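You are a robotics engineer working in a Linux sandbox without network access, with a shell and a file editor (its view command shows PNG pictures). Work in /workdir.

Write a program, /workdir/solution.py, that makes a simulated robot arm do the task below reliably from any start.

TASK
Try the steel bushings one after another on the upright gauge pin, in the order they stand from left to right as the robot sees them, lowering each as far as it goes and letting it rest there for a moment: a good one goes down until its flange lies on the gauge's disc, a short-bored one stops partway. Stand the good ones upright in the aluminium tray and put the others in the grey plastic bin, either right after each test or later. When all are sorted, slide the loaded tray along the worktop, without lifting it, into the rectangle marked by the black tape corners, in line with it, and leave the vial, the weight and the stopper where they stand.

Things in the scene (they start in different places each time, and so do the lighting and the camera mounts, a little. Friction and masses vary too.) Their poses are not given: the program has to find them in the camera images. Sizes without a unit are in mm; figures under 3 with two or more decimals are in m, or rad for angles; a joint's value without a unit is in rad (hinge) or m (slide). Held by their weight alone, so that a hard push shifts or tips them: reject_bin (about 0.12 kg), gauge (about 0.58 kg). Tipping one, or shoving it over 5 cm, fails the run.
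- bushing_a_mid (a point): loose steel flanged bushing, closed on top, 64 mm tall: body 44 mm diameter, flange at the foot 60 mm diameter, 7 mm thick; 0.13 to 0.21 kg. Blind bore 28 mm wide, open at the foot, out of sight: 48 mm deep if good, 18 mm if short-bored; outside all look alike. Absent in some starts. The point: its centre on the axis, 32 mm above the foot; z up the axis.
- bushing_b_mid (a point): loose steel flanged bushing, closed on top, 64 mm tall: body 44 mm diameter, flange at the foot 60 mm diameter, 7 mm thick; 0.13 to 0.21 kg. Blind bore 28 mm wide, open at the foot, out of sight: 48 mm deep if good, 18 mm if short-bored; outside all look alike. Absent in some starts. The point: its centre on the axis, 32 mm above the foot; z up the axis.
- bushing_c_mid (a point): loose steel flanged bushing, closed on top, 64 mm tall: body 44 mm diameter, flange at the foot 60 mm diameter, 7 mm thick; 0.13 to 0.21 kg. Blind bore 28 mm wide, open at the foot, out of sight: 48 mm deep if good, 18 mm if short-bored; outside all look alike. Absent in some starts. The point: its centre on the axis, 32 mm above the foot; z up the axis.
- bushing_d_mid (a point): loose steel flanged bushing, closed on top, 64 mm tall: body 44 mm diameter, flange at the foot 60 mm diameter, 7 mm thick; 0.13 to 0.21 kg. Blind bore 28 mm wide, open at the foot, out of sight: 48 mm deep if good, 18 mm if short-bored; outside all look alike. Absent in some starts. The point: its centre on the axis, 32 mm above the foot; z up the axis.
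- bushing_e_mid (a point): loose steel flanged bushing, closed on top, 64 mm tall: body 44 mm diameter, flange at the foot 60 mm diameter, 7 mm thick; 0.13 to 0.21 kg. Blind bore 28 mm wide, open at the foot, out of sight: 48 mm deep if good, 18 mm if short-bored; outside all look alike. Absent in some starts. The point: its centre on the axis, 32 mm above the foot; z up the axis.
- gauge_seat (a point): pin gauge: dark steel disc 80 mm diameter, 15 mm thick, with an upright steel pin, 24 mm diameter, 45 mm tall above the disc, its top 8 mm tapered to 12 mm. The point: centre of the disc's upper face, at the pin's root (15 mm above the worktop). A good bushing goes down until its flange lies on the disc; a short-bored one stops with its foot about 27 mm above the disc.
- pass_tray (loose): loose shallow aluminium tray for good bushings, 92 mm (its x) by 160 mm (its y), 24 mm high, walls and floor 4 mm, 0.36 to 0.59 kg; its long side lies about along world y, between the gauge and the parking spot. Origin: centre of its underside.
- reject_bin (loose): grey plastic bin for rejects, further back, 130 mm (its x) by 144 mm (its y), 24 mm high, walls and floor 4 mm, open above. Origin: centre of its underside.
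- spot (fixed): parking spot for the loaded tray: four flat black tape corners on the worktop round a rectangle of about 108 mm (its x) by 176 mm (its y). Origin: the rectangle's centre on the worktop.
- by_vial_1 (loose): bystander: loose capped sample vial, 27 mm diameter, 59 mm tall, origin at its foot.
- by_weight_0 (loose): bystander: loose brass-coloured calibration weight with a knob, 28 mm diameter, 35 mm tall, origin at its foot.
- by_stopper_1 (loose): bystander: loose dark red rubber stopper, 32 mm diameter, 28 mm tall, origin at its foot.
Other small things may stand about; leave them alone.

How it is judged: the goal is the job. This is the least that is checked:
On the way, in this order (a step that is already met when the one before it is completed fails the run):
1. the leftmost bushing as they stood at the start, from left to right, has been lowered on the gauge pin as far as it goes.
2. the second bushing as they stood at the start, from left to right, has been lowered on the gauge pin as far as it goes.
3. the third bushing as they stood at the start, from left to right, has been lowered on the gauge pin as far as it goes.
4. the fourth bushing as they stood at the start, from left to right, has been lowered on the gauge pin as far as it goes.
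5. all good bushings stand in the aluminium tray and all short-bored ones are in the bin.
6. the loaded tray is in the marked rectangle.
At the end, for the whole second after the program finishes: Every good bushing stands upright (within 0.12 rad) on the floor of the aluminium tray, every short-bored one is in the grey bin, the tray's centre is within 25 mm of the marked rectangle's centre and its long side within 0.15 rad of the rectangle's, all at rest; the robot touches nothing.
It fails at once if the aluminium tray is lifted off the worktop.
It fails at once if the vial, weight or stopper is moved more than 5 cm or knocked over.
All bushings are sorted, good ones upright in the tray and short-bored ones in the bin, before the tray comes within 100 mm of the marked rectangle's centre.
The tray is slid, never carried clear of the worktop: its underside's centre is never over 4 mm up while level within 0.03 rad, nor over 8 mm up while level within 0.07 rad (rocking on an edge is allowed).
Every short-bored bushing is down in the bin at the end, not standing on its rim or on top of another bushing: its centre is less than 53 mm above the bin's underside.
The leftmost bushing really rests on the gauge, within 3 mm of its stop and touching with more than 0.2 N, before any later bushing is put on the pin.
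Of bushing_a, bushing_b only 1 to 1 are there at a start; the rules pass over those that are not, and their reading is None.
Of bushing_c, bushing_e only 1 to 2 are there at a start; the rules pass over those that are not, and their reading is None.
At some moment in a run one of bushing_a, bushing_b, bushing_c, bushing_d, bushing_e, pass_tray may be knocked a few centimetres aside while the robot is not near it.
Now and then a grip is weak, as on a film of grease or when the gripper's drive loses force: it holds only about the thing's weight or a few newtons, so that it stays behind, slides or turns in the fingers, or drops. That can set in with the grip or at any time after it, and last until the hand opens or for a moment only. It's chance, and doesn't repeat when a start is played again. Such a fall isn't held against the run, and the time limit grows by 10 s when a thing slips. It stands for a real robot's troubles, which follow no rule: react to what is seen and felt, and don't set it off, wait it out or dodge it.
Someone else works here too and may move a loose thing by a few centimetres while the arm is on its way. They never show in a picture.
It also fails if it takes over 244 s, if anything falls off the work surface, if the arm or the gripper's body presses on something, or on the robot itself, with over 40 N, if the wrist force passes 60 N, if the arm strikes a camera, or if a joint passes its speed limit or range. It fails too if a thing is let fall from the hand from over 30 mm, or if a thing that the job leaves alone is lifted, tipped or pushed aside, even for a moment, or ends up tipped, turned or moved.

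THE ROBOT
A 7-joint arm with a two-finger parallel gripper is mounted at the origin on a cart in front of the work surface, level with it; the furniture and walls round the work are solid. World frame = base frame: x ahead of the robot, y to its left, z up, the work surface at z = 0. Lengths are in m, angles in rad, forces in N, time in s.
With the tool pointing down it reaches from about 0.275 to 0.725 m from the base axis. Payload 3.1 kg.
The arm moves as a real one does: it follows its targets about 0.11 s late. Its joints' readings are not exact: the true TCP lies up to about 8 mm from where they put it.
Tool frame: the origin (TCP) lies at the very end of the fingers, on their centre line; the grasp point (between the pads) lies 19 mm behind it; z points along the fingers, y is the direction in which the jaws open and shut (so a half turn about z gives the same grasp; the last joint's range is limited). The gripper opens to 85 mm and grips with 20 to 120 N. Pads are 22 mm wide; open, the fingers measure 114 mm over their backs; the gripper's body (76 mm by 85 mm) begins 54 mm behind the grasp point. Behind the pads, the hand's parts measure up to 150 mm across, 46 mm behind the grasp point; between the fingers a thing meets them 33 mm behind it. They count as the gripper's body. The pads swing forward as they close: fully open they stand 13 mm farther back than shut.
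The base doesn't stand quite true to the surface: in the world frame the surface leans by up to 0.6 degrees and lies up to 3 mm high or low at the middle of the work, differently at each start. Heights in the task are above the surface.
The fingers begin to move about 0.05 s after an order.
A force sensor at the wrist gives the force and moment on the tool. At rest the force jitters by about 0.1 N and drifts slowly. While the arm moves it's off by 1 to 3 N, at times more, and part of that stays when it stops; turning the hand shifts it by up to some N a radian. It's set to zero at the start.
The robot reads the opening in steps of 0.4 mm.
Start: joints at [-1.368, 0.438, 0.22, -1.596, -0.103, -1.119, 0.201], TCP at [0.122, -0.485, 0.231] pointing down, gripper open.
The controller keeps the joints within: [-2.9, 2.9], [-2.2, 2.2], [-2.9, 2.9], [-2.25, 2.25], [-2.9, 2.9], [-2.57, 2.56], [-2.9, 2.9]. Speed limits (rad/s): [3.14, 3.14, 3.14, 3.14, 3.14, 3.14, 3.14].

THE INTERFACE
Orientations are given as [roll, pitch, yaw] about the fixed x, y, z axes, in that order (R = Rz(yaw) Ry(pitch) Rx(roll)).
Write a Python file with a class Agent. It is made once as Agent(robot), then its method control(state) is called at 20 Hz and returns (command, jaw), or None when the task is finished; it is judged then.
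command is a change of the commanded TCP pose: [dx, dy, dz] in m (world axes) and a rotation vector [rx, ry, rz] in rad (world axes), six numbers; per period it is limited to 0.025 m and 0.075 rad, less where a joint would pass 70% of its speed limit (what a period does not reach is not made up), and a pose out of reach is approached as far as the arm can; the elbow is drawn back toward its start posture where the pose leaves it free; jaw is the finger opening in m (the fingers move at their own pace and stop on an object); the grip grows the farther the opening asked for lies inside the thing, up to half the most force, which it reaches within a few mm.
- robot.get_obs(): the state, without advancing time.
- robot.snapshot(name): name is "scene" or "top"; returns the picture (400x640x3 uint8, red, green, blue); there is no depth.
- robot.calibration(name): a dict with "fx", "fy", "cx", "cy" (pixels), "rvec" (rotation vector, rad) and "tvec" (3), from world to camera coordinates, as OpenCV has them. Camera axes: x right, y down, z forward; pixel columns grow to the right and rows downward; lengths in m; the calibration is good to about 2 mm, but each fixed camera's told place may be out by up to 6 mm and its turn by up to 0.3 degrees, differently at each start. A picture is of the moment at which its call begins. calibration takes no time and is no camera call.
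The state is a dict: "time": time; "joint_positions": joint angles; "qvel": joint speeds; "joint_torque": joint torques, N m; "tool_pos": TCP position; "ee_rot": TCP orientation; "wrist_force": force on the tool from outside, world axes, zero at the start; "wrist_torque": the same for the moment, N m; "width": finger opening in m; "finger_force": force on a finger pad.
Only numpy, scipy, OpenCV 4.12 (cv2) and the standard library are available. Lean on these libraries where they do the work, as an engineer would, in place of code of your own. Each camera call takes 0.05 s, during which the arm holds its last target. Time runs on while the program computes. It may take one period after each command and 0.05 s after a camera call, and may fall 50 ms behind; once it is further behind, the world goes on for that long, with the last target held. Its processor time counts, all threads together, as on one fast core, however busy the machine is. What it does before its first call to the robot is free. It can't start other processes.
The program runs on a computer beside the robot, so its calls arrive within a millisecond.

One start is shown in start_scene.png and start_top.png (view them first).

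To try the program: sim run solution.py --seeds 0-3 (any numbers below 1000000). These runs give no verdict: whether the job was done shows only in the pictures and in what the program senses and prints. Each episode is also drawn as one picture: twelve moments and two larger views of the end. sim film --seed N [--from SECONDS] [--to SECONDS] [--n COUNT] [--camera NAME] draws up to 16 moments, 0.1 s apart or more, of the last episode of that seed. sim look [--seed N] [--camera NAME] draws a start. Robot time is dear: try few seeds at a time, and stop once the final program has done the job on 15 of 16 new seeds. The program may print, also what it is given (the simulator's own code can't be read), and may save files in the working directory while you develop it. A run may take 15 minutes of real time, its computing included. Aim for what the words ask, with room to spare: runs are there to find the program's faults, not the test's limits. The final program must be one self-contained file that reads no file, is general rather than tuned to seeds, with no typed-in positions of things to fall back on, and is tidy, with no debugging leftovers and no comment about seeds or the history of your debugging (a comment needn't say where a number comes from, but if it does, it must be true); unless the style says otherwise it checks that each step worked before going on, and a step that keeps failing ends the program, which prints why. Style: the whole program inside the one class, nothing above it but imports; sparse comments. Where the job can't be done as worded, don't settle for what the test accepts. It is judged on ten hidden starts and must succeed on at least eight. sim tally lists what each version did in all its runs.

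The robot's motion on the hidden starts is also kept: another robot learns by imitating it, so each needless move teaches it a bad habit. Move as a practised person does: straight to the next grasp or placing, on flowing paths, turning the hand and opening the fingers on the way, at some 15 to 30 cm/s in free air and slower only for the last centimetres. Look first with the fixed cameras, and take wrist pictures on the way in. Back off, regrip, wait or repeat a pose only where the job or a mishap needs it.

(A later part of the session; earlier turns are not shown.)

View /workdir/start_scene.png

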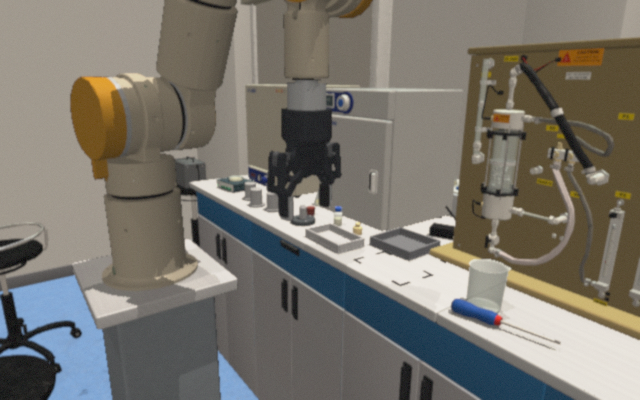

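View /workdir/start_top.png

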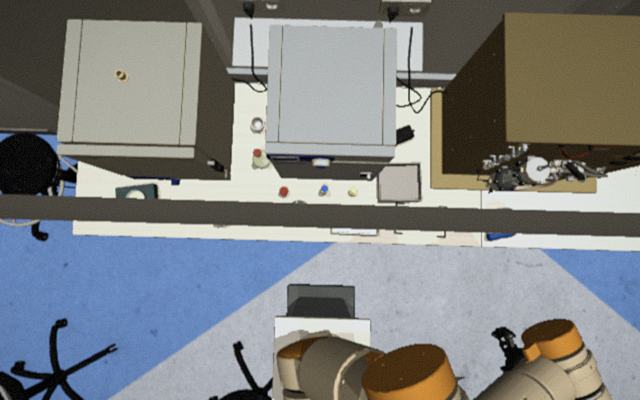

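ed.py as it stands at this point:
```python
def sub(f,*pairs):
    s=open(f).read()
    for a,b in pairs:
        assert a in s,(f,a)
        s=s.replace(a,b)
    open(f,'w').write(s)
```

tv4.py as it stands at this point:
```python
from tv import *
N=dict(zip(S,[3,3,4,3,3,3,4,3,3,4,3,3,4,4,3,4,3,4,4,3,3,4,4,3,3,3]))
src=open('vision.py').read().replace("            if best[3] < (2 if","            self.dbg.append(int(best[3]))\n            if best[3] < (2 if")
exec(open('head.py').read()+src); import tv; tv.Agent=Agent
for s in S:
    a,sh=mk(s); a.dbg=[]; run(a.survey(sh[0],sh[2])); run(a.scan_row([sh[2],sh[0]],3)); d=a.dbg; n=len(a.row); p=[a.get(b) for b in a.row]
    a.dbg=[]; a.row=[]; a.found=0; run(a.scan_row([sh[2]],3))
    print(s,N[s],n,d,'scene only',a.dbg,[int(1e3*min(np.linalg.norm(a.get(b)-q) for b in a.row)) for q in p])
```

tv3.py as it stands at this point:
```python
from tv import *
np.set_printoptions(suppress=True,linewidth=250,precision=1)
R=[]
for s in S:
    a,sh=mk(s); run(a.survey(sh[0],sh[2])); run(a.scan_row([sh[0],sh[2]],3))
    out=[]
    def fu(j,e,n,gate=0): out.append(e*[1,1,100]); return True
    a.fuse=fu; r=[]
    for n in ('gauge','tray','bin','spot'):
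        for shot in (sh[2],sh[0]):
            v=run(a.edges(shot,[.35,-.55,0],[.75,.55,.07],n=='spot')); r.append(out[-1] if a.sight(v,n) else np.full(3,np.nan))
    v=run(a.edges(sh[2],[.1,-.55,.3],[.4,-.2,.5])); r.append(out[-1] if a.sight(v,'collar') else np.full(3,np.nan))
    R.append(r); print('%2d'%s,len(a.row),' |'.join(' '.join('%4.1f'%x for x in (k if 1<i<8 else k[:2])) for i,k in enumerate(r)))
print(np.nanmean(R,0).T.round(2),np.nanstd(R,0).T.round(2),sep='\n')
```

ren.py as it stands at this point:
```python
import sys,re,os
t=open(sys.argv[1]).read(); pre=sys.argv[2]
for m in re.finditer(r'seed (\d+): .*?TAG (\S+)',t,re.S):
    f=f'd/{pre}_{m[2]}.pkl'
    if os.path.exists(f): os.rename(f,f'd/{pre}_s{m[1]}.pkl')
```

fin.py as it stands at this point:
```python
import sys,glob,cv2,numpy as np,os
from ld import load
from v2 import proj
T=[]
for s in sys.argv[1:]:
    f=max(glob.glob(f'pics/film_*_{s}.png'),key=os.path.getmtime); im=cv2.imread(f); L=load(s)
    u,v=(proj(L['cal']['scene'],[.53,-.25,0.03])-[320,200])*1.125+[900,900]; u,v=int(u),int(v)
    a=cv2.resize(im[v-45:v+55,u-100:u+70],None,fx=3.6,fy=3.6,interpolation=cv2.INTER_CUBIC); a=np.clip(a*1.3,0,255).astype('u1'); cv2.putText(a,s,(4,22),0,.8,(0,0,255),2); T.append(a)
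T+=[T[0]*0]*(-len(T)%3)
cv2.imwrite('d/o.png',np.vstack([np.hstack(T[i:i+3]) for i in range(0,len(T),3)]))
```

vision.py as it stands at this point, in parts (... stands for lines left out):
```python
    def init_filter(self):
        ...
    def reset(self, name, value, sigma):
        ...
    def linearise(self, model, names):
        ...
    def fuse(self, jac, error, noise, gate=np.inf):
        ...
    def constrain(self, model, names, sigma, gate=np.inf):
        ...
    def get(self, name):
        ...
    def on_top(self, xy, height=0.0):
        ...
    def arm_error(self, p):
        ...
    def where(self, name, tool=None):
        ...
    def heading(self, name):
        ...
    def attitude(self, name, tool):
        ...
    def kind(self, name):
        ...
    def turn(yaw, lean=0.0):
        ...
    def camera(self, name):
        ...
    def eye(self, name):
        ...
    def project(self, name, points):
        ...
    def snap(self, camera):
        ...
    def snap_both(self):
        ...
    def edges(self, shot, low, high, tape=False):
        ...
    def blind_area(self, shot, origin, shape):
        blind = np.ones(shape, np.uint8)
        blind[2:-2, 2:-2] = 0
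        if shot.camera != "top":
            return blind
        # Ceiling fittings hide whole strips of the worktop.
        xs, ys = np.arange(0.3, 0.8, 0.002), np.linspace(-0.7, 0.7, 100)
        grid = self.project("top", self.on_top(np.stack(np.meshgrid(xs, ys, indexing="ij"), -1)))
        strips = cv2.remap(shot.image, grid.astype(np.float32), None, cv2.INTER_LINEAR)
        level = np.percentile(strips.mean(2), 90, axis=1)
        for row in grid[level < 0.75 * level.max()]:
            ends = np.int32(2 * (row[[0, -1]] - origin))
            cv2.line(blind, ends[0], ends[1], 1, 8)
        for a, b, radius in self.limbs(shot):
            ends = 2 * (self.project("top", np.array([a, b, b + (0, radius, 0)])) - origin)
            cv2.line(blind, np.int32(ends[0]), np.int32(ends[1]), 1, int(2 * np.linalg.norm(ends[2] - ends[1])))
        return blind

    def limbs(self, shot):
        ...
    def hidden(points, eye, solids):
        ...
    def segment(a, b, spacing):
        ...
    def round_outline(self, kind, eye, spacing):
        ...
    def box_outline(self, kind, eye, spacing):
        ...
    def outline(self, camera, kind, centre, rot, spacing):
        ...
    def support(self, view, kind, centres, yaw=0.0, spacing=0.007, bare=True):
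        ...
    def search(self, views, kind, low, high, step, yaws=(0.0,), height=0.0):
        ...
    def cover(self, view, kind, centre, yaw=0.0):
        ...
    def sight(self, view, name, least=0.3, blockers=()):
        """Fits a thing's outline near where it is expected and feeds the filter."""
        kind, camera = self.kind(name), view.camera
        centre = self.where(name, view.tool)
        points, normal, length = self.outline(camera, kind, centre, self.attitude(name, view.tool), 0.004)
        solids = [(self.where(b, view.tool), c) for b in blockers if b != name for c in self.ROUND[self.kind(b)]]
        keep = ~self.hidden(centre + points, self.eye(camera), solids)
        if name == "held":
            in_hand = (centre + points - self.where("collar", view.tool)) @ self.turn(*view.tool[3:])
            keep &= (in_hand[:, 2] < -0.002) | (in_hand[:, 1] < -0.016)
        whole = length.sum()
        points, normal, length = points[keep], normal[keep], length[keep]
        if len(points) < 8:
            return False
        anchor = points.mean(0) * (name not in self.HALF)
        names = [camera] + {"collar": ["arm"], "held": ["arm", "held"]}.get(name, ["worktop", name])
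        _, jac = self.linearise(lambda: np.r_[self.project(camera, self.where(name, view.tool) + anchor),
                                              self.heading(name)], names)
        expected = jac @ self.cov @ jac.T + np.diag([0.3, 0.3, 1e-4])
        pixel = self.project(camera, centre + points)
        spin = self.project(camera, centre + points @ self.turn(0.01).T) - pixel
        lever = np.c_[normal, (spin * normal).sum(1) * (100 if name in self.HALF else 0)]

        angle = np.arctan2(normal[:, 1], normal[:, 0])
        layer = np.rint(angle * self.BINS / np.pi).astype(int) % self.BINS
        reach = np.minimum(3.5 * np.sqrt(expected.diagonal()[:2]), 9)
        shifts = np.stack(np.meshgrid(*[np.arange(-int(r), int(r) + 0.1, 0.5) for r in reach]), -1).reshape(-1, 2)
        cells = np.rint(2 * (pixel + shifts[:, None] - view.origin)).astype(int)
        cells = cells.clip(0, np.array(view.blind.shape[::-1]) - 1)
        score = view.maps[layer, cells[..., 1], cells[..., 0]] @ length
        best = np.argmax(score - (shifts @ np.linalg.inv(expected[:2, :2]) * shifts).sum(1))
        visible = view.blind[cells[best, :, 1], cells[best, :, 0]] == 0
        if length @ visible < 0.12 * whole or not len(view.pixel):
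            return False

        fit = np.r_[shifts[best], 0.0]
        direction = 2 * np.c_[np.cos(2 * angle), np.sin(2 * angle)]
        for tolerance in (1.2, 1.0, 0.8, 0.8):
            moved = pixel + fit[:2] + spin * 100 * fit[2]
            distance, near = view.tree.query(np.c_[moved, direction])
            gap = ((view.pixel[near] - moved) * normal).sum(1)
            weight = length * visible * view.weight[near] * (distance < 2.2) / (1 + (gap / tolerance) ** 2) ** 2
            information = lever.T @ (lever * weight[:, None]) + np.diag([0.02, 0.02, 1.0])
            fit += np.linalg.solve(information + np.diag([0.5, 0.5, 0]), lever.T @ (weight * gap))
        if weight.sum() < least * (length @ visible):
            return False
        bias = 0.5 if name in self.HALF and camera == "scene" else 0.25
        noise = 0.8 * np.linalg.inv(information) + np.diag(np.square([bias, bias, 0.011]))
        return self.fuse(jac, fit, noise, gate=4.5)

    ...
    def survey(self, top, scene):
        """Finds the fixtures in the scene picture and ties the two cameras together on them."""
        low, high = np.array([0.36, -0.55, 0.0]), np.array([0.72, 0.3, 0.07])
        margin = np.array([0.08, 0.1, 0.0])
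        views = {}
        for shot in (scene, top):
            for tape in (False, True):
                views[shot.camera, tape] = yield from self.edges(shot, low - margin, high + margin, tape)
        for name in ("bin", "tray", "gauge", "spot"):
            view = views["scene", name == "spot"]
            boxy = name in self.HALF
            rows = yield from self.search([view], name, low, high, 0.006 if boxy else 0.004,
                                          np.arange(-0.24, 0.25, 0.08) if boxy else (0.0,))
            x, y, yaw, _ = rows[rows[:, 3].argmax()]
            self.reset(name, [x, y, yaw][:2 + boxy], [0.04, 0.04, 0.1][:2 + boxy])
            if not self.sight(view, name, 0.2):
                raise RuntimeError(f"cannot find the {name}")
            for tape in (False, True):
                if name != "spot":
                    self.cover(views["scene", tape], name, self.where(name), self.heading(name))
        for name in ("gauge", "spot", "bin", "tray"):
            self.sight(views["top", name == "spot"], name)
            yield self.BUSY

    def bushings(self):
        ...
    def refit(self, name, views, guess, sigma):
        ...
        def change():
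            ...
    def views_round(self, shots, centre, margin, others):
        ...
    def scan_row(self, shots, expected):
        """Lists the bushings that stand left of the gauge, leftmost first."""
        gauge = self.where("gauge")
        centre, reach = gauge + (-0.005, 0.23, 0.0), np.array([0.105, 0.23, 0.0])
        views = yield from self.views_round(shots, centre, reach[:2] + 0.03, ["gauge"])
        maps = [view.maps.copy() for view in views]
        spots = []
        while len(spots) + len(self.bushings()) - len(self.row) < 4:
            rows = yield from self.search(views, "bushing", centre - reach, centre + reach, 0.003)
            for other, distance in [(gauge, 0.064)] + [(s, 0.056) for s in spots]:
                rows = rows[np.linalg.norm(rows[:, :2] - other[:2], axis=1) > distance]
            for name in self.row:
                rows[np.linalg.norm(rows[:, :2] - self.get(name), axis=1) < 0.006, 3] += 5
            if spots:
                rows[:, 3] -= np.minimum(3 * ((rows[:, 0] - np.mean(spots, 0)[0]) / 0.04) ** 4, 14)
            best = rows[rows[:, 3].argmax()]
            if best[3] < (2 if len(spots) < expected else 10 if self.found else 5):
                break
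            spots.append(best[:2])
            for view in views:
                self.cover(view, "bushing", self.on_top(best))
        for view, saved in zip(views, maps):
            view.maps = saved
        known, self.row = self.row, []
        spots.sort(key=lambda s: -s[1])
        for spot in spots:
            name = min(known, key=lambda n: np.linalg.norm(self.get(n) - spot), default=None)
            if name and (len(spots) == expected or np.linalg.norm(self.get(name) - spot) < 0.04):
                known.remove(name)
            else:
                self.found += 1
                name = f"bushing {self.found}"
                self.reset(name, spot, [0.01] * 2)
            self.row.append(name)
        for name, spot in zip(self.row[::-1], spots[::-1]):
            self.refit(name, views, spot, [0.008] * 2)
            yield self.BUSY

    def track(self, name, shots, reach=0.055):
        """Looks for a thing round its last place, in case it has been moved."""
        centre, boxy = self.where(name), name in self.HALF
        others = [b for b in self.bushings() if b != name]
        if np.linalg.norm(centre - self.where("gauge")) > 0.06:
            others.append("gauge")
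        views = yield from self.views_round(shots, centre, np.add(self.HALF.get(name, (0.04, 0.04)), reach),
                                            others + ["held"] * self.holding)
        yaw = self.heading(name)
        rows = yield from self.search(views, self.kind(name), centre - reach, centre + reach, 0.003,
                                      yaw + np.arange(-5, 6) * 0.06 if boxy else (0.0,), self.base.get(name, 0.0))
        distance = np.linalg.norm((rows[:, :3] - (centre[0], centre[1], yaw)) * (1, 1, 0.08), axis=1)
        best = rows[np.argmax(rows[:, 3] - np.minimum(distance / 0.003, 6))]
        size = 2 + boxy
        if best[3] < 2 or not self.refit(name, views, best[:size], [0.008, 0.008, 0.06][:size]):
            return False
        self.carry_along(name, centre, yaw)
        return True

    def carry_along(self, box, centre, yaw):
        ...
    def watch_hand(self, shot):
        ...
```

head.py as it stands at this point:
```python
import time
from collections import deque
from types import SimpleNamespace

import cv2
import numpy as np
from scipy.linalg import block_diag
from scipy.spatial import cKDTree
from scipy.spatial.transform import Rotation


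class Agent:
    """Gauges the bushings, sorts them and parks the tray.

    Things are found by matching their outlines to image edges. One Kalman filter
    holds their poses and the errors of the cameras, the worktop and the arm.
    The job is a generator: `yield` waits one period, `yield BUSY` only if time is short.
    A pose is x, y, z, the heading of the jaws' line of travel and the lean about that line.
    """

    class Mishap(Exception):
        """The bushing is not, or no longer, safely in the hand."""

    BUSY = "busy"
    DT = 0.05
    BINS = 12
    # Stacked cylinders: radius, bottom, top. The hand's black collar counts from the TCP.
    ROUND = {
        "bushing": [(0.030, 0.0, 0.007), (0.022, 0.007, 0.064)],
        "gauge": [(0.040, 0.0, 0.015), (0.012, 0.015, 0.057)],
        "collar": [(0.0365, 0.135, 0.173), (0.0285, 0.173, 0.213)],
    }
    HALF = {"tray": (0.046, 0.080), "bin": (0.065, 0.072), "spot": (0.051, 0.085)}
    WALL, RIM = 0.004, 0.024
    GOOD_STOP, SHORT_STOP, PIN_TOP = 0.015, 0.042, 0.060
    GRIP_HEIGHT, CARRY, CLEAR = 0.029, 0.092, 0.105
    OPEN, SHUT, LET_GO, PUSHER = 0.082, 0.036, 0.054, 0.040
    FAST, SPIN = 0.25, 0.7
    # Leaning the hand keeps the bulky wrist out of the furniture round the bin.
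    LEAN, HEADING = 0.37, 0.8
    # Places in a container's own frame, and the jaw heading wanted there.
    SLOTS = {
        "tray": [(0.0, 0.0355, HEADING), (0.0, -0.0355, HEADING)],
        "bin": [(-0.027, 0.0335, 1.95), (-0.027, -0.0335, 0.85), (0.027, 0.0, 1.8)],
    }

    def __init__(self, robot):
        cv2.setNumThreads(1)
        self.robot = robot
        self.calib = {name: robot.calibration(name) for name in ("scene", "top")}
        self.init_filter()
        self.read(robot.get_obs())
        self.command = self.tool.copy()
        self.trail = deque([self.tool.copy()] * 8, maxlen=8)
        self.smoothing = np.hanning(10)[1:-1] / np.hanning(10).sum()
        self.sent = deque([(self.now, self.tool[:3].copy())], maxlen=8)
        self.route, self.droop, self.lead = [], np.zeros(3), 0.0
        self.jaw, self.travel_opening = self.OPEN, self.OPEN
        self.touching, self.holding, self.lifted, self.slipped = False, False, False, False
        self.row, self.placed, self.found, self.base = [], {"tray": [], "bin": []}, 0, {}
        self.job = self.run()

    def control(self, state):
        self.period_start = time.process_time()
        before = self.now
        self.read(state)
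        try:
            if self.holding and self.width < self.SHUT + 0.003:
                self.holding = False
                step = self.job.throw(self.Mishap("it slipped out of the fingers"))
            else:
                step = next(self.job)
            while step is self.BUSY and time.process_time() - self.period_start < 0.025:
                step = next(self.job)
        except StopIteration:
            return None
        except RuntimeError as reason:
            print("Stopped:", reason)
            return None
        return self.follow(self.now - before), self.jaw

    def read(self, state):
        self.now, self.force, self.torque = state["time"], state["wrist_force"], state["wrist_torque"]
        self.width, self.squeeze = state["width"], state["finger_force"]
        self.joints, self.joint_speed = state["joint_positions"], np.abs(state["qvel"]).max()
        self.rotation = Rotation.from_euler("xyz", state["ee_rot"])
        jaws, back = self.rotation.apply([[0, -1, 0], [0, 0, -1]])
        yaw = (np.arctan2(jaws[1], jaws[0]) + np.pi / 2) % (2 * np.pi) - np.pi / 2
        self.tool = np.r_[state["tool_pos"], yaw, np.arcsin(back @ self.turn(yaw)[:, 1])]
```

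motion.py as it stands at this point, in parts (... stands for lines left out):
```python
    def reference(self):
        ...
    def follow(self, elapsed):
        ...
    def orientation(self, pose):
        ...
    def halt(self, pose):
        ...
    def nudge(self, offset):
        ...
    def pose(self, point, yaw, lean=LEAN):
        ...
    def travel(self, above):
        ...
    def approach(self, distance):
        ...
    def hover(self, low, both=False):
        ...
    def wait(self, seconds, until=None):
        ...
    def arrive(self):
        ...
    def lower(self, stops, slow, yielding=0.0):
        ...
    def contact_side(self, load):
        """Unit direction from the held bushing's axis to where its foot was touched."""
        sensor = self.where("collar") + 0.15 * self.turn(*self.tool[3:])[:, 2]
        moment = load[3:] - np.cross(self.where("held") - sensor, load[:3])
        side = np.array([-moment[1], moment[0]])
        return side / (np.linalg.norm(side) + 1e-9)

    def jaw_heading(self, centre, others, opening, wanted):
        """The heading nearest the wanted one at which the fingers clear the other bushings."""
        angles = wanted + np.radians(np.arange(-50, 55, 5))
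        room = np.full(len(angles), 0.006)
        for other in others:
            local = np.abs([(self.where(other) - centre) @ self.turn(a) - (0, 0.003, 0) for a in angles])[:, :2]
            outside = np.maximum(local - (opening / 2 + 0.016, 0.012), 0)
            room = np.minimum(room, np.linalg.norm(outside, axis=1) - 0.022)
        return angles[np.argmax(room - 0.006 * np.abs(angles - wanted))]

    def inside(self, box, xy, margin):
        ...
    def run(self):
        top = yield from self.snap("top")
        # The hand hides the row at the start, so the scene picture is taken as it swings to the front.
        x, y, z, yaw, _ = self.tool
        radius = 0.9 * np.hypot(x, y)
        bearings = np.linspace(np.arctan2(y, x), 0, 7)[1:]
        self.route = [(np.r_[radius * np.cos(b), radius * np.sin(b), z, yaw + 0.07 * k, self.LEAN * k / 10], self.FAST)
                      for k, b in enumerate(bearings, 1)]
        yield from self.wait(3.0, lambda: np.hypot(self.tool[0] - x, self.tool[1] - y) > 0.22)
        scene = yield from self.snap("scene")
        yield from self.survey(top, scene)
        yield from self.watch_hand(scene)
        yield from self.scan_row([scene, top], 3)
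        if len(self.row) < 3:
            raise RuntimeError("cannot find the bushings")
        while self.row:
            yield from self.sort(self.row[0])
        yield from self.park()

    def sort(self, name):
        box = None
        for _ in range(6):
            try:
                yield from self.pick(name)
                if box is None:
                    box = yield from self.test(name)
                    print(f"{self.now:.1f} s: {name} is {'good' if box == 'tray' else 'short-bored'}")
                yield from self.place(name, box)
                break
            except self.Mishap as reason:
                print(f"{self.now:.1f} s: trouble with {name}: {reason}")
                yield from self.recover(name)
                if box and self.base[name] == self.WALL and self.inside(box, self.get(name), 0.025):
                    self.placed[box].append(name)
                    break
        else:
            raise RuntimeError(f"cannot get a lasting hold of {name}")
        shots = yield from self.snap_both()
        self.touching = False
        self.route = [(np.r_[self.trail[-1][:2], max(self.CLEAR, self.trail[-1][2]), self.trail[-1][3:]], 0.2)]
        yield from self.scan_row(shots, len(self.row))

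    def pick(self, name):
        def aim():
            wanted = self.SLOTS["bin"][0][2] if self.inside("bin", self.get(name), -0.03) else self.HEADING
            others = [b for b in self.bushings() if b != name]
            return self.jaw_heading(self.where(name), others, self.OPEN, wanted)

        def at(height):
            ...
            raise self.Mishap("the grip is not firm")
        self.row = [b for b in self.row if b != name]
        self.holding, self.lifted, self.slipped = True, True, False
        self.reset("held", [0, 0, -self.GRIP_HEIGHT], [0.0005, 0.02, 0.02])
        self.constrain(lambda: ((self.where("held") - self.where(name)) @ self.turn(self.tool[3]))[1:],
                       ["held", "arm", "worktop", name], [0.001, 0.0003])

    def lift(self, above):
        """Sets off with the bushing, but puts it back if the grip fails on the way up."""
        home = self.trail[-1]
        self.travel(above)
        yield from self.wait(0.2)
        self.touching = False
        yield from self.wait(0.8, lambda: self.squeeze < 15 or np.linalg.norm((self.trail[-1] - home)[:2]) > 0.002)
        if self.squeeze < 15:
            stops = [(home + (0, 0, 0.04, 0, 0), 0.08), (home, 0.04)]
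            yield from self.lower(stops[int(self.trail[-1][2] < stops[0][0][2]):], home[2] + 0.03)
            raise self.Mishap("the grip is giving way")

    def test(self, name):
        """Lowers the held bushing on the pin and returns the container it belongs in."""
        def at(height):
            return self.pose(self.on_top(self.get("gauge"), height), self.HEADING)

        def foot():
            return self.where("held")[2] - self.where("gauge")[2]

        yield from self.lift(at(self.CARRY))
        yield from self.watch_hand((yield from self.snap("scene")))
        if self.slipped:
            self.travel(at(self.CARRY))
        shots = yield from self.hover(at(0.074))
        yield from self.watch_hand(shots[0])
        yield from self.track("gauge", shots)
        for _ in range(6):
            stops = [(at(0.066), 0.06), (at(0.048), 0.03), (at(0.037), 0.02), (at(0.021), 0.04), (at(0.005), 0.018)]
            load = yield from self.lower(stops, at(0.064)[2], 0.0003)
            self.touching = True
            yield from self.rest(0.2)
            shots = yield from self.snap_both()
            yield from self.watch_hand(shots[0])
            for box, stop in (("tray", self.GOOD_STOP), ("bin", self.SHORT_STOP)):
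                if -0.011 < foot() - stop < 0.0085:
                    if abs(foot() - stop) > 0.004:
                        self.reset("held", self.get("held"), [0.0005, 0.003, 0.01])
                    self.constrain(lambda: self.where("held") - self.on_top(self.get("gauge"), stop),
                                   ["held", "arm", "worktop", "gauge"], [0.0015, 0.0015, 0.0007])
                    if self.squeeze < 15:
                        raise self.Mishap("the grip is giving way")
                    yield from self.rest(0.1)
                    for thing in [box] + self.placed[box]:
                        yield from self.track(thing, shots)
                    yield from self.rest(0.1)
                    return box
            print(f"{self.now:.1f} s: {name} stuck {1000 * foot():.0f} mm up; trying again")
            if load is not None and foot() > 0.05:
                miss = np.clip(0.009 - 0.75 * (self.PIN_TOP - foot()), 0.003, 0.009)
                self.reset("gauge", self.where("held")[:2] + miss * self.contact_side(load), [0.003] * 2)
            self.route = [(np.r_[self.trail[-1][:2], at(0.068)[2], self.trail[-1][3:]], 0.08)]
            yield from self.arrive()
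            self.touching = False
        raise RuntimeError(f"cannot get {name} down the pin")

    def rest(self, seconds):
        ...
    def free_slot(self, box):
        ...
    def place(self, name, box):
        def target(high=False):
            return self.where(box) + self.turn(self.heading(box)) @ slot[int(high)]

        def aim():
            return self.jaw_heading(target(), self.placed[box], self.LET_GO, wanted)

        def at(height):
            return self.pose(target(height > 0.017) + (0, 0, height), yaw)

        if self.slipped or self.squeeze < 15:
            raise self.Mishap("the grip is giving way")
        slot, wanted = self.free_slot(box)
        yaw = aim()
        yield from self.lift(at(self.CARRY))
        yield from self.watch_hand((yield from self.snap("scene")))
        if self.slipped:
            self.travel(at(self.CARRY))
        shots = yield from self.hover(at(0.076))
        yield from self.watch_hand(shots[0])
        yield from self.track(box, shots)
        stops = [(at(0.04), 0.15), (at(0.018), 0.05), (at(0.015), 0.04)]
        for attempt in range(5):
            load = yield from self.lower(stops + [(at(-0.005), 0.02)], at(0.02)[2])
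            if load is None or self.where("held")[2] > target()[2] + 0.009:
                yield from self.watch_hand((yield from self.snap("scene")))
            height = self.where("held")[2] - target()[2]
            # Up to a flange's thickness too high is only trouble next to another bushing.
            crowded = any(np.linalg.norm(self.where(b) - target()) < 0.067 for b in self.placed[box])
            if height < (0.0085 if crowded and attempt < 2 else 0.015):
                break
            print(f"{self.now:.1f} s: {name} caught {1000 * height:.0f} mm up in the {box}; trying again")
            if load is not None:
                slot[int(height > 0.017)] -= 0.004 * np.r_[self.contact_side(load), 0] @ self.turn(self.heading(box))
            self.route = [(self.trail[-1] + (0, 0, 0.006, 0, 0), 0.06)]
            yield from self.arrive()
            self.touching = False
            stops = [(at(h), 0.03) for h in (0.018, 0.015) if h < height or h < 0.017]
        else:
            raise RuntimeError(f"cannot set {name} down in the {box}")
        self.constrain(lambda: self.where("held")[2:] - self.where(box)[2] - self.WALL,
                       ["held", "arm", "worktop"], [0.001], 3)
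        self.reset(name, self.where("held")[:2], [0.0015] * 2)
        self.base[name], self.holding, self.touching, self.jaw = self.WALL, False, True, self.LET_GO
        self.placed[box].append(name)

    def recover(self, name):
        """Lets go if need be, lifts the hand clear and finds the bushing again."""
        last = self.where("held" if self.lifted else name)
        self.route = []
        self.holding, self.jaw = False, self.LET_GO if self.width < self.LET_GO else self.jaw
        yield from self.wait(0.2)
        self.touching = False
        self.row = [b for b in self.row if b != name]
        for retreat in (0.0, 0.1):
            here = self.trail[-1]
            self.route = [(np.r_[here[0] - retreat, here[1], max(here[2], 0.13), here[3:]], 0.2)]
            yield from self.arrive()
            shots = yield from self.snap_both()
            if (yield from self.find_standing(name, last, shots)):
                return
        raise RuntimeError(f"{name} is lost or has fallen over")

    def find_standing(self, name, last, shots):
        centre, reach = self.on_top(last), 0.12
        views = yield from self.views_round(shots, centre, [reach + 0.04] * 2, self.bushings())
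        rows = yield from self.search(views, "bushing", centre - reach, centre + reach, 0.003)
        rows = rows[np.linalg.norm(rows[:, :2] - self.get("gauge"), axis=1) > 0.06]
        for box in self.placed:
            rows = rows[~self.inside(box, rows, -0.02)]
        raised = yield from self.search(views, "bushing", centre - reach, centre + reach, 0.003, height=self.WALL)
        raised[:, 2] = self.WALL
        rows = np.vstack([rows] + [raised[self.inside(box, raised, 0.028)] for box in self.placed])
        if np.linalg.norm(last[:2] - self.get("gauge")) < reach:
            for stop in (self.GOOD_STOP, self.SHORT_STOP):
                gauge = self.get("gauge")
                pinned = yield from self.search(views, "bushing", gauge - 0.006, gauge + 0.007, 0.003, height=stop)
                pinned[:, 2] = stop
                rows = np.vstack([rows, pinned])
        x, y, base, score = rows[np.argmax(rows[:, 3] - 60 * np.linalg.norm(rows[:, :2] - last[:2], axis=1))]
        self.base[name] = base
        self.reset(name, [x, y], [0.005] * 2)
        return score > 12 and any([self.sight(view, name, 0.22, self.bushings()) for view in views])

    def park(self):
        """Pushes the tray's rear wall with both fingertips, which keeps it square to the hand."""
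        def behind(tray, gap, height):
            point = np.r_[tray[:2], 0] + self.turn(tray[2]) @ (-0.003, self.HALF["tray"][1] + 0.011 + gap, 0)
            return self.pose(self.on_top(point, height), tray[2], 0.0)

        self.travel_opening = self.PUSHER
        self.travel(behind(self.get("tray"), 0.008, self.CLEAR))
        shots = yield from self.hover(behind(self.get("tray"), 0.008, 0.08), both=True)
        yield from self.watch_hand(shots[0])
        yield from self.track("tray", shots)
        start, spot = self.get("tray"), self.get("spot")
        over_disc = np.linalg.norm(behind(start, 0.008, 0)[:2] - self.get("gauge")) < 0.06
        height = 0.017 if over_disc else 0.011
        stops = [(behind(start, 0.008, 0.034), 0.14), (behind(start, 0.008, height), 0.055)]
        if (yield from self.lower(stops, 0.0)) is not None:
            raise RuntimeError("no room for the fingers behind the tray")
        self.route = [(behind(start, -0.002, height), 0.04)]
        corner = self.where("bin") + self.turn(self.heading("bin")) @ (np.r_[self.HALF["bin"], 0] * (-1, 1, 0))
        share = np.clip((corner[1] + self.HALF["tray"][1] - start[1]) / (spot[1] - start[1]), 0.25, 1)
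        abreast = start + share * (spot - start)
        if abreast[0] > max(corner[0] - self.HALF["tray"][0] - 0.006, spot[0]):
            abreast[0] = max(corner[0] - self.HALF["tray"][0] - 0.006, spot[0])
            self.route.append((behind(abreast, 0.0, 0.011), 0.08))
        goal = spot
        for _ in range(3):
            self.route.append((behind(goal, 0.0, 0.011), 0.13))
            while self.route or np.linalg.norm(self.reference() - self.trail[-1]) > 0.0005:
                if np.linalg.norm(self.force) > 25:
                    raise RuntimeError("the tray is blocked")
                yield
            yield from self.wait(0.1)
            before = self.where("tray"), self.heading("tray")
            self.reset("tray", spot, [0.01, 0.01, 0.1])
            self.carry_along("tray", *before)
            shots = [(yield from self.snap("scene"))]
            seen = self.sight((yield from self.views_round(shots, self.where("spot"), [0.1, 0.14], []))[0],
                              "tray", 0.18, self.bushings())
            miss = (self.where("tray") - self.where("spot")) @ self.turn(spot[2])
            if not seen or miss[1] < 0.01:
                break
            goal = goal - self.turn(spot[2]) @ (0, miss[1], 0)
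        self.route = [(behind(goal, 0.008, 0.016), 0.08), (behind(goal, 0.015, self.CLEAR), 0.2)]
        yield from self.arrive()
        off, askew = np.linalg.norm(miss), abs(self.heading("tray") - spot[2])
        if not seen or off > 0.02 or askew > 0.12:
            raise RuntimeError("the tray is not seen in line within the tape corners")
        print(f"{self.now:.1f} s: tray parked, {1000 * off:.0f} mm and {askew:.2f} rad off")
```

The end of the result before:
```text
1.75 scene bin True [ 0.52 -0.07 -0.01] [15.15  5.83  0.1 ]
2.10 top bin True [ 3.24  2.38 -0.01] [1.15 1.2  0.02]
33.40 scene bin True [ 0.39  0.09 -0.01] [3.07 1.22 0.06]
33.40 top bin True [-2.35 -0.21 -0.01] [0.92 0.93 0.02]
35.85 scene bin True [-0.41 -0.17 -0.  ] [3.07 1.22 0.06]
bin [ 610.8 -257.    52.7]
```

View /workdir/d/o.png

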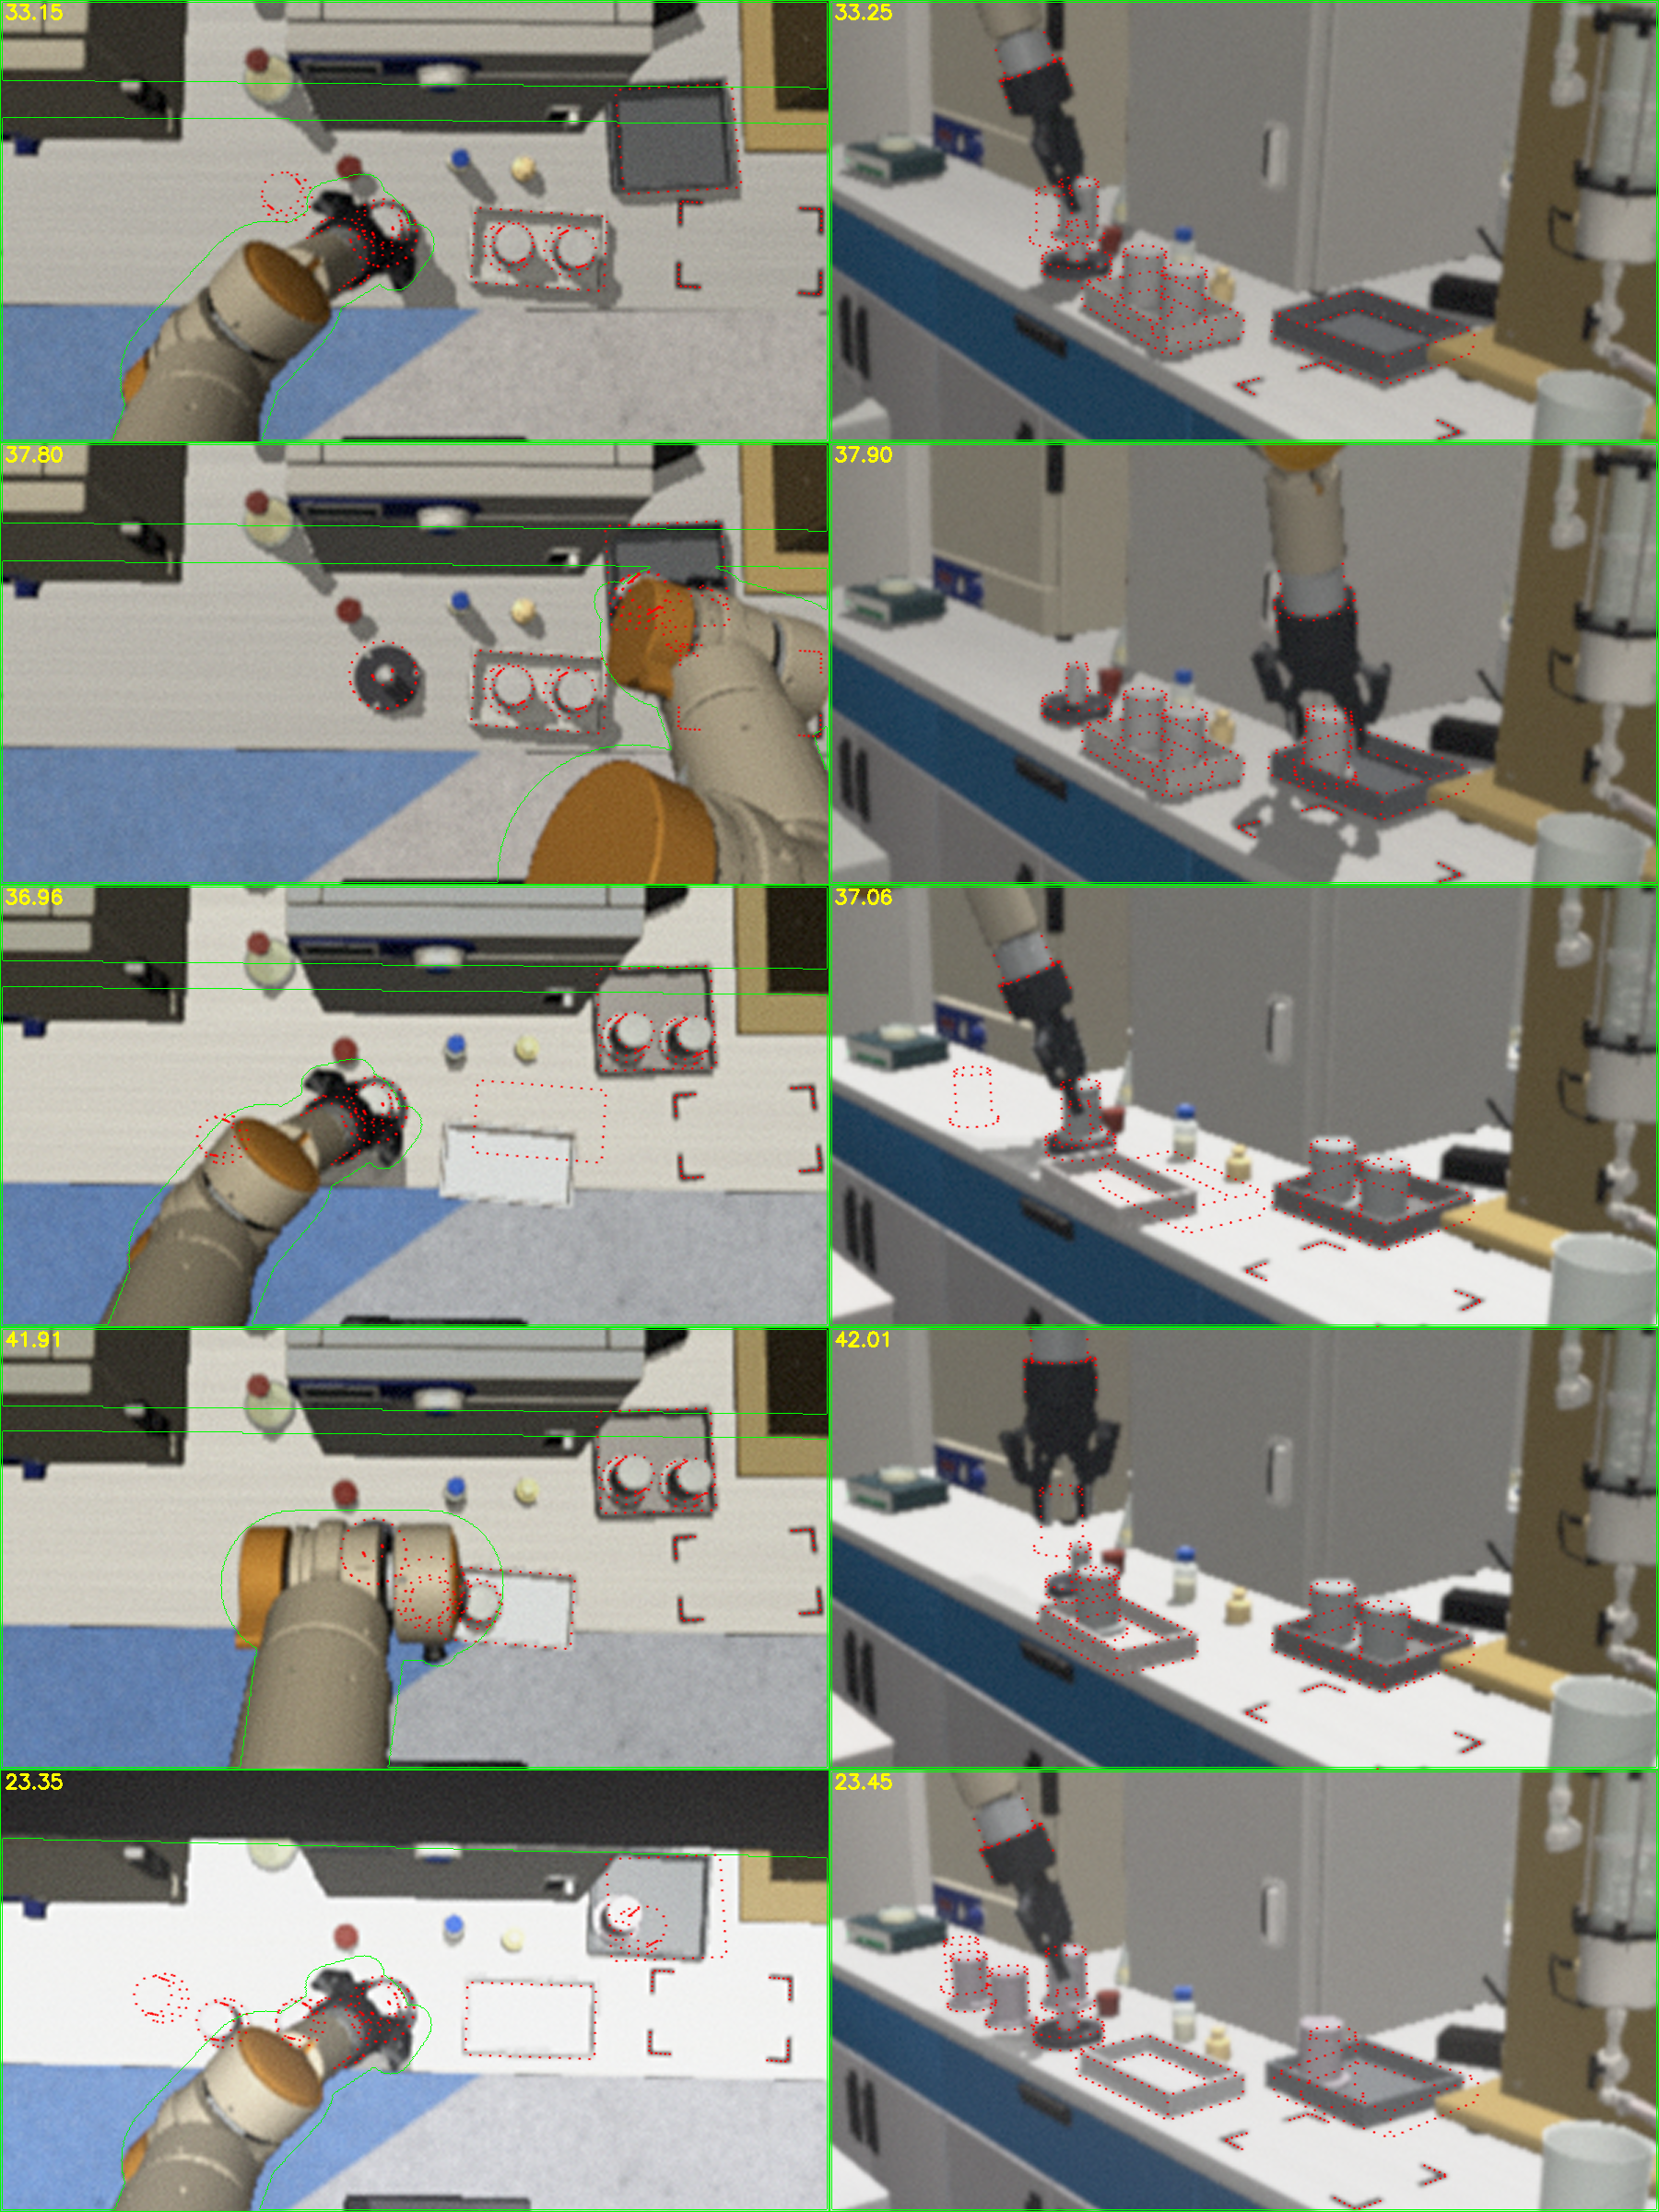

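```bash
cd /workdir; python3 - <<'E'
from ed import sub
sub('vision.py',("np.percentile(strips.mean(2), 90, axis=1)","np.percentile(strips.mean(2), 97, axis=1)"),
("best = np.argmax(score - (shifts","best = np.argmax(score - 2 * (shifts"),
('''for name in ("gauge", "spot", "bin", "tray"):
            self.sight(views["top", name == "spot"], name)
            yield self.BUSY
''','''for name in ("gauge", "spot", "tray", "bin"):
            self.sight(views["top", name == "spot"], name)
            yield self.BUSY
        return True
'''),('''                raise RuntimeError(f"cannot find the {name}")
            for tape in (False, True):
                if name != "spot":
                    self.cover(views["scene", tape], name, self.where(name), self.heading(name))
''','''                print(f"{self.now:.1f} s: cannot see the {name}")
                return False
            for tape in (False, True):
                self.cover(views["scene", tape], name, self.where(name), self.heading(name))
'''),
("        low, high = np.array([0.36, -0.55","        self.init_filter()\n        low, high = np.array([0.36, -0.55"),
("gauge + (-0.005, 0.23, 0.0), np.array([0.105, 0.23, 0.0])","gauge + (-0.005, 0.215, 0.0), np.array([0.12, 0.245, 0.0])"),
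("            if spots:\n                rows[:, 3] -=","            if spots and not self.found:\n                rows[:, 3] -="),
("shots, reach=0.055):","shots, reach=0.075):"),
('''centre + reach, 0.003,
                                      yaw + np.arange(-5, 6) * 0.06 if boxy else (0.0,), self.base''','''centre + reach, 0.003 + 0.001 * boxy,
                                      yaw + np.arange(-4, 5) * 0.07 if boxy else (0.0,), self.base'''),
("np.minimum(distance / 0.003, 6)","np.minimum(distance / 0.003, 5 + 50 * distance)"))
sub('motion.py',('''        scene = yield from self.snap("scene")
        yield from self.survey(top, scene)
        yield from self.watch_hand(scene)
        yield from self.scan_row([scene, top], 3)
        if len(self.row) < 3:
            raise RuntimeError("cannot find the bushings")
''','''        for _ in range(3):
            scene = yield from self.snap("scene")
            if (yield from self.survey(top, scene)):
                yield from self.watch_hand(scene)
                self.row, self.found = [], 0
                yield from self.scan_row([scene, top], 3)
                if len(self.row) >= 3:
                    break
        else:
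            raise RuntimeError("cannot find everything the job needs")
'''),
('''    def jaw_heading(self, centre, others, opening, wanted):
        """The heading nearest the wanted one at which the fingers clear the other bushings."""
        angles = wanted + np.radians(np.arange(-50, 55, 5))
        room = np.full(len(angles), 0.006)
        for other in others:
''','''    def jaw_heading(self, centre, opening, wanted):
        """The heading nearest the wanted one at which the fingers clear the neighbours."""
        play = (-15, 20) if self.inside("bin", centre, 0.0) else (-25, 75)
        angles = wanted + np.radians(np.arange(*play, 5))
        room = np.full(len(angles), 0.006)
        for other in self.bushings() + ["gauge"]:
            if np.linalg.norm((self.where(other) - centre)[:2]) < 0.03:
                continue
'''),('''            others = [b for b in self.bushings() if b != name]
            return self.jaw_heading(self.where(name), others, self.OPEN, wanted)''','''            return self.jaw_heading(self.where(name), self.OPEN, wanted)'''),
("self.jaw_heading(target(), self.placed[box], self.LET_GO, wanted)","self.jaw_heading(target(), self.LET_GO, wanted)"),
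("self.get(\"gauge\"), height), self.HEADING)","self.get(\"gauge\"), height), yaw)"),
('''        yield from self.lift(at(self.CARRY))
        yield from self.watch_hand((yield from self.snap("scene")))
        if self.slipped:
            self.travel(at(self.CARRY))
''','''        yield from self.lift(lambda: at(self.CARRY))
'''),
('''        yield from self.lift(lambda: at(self.CARRY))
        shots = yield from self.hover(at(0.074))''','''        yaw = self.jaw_heading(self.where("gauge"), self.LET_GO, self.HEADING)
        yield from self.lift(lambda: at(self.CARRY))
        shots = yield from self.hover(at(0.074))'''),
('''        self.travel(above)
        yield from self.wait(0.2)''','''        self.travel(goal())
        yield from self.wait(0.2)'''),("def lift(self, above):","def lift(self, goal):"),
('''            stops = [(home + (0, 0, 0.04, 0, 0), 0.08), (home, 0.04)]
            yield from self.lower(stops[int(self.trail[-1][2] < stops[0][0][2]):], home[2] + 0.03)
            raise self.Mishap("the grip is giving way")
''','''            yield from self.lower([(home, 0.04)], home[2] + 0.03)
            raise self.Mishap("the grip is giving way")
        yield from self.watch_hand((yield from self.snap("scene")))
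        if self.slipped:
            self.travel(goal())
'''),
("max(here[2], 0.13)","max(here[2], self.CLEAR + self.base.get(name, 0.0))"),
('''        shots = yield from self.snap_both()
        self.touching = False
        self.route = [(np.r_''','''        shots = yield from self.snap_both()
        yield from self.wait(0.5, lambda: self.width > 0.05)
        self.touching = False
        self.route = [(np.r_'''),
("-= 0.004 * np.r_[self.contact_side(load), 0] @ self.turn(self.heading(box))","-= step * np.r_[self.contact_side(load), 0] @ self.turn(self.heading(box))"),
("                slot[int(height","                step = 0.006 if height > 0.017 else 0.003\n                slot[int(height"),
('''        height = 0.017 if over_disc else 0.011
        stops = [(behind(start, 0.008, 0.034), 0.14), (behind(start, 0.008, height), 0.055)]
''','''        gap, height = (0.005, 0.018) if over_disc else (0.008, 0.011)
        stops = [(behind(start, gap, 0.034), 0.14), (behind(start, gap, height), 0.055)]
'''),
('''        goal = spot
''','''        # Pushed more aslant than this, the tray would pivot on one finger.
        slack = 0.35 * abs(spot[1] - start[1])
        goal = np.r_[np.clip(spot[0], start[0] - slack, start[0] + slack), spot[1:]]
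'''))
E
OMP_NUM_THREADS=1 python3 tv4.py | cut -c1-32 | paste - - - ; OMP_NUM_THREADS=1 python3 tv3.py | tail -6
cat > inj.py <<'E'


_Base2 = Agent
class Agent(_Base2):
    """development only: injects faults into my own commands to exercise the recovery code"""
    n_track = 0; n_lift = 0; n_box = 0
    def track(s, name, shots, *a):
        r = yield from super().track(name, shots, *a)
        if name == 'gauge':
            s.n_track += 1
            d = {1: (0.008, 0.009), 2: (-0.005, 0.003), 3: (0.002, -0.015)}.get(s.n_track)
            if d: s.mean[s.slot['gauge']] += d; print('INJ gauge', d)
        if name in ('bin', 'tray') and len(shots) == 1 and s.holding:
            s.n_box += 1
            if s.n_box == 1: s.mean[s.slot[name][0]] -= 0.017; print('INJ box')
            if s.n_box == 3: s.drop = True
        return r
    drop = False
    def lift(s, goal):
        s.n_lift += 1
        if s.n_lift == 4:
            print('INJ stays on gauge'); s.holding = False; s.jaw = 0.05; yield from s.wait(0.25)
            s.route = [(s.trail[-1] + (0, 0, 0.05, 0, 0), 0.2)]; yield from s.wait(0.5); raise s.Mishap('injected')
        yield from super().lift(goal)
    def control(s, st):
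        if s.drop and s.where('held')[2] < 0.018:
            s.drop = False; print('INJ drop'); s.holding = False; s.jaw = 0.054
            s.job.throw(s.Mishap('injected drop'))
        return super().control(st)
E
cat head.py vision.py motion.py dev.py inj.py > injrun.py; sim run injrun.py --seeds 12,13 > log.txt; python3 ren.py log.txt r; cat log.txt; python3 fin.py 12 13
```

```text
0 3 3 [57, 43, 44, -10] scene on	1 3 3 [70, 57, 50, -6] scene onl	2 4 4 [49, 34, 31, 25] scene onl
3 3 3 [68, 64, 51, -14] scene on	4 3 3 [35, 31, 28, -6] scene onl	11 3 3 [47, 41, 34, 2] scene onl
12 4 4 [64, 63, 50, 49] scene on	20 3 3 [47, 30, 15, -3] scene on	23 3 3 [53, 45, 35, 2] scene onl
25 4 4 [49, 37, 37, 41] scene on	29 3 3 [32, 22, 17, 1] scene onl	32 3 3 [64, 60, 55, -15] scene o
43 4 4 [22, 10, 10, 13] scene on	44 4 4 [55, 47, 47, 43] scene on	45 3 3 [53, 47, 38, -2] scene on
50 4 4 [22, 21, 15, 7] scene onl	52 3 3 [48, 42, 39, -10] scene o	56 4 4 [24, 21, 13, 7] scene onl
62 4 4 [44, 43, 40, 21] scene on	65 3 3 [24, 23, 20, 2] scene onl	66 3 3 [41, 21, 16, -5] scene on
67 4 4 [46, 39, 22, 19] scene on	68 4 4 [45, 32, 27, 33] scene on	70 3 3 [67, 62, 58, -9] scene on
76 3 3 [45, 44, 32, -1] scene on	77 3 3 [49, 43, 37, 2] scene onl	
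[[ 0.  -0.   0.1 -0.   0.2 -0.  -0.1  0.  -0.1]
 [-0.1  0.   0.   0.  -0.1  0.  -0.1 -0.   0.7]
 [ 0.   0.  -0.  -0.1 -0.4  0.9  0.   0.   0. ]]
[[0.2 0.1 0.6 0.1 0.4 0.1 0.4 0.1 1.1]
 [0.2 0.2 0.3 0.2 0.3 0.1 0.3 0.1 0.8]
 [0.  0.  1.2 1.  0.6 1.3 0.4 0.3 0. ]]
seed 12: ran (26.02 s, 0.07 s of it while the program computed)
  peaks (forces smoothed over 0.04 s; joint_speed as a share of its limit): {'wrist_N': 19.39, 'joint_speed': 0.58}; upsets: ['bushing_c knocked at 13.6 s']
  printed:
    TAG 0.02640
    INJ gauge (0.008, 0.009)
    9.7 s: bushing 1 stuck 58 mm up; trying again
    11.4 s: bushing 1 stuck 54 mm up; trying again
    13.0 s: bushing 1 stuck 55 mm up; trying again
    15.8 s: bushing 1 is short-bored
    INJ box
    19.4 s: bushing 1 caught 22 mm up in the bin; trying again
    20.6 s: bushing 1 caught 22 mm up in the bin; trying again
    21.8 s: bushing 1 caught 22 mm up in the bin; trying again
    23.1 s: bushing 1 caught 21 mm up in the bin; trying again
    24.3 s: bushing 1 caught 20 mm up in the bin; trying again
    Stopped: cannot set bushing 1 down in the bin
seed 13: ran (19.37 s, 0.07 s of it while the program computed)
  peaks (forces smoothed over 0.04 s; joint_speed as a share of its limit): {'wrist_N': 36.11, 'joint_speed': 0.27}; upsets: ['gauge was moved 32 mm at 2.6 s']
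  printed:
    TAG 0.06340
    8.4 s: gauge has moved by 28 mm
    INJ gauge (0.008, 0.009)
    9.7 s: bushing 1 stuck 58 mm up; trying again
    11.3 s: bushing 1 stuck 59 mm up; trying again
    12.9 s: bushing 1 stuck 58 mm up; trying again
    14.5 s: bushing 1 stuck 59 mm up; trying again
    16.1 s: bushing 1 stuck 58 mm up; trying again
    17.6 s: bushing 1 stuck 59 mm up; trying again
    Stopped: cannot get bushing 1 down the pin
seed 12 drawn, picture: /workdir/pics/film_46_12.png
seed 13 drawn, picture: /workdir/pics/film_46_13.png
2 run
```

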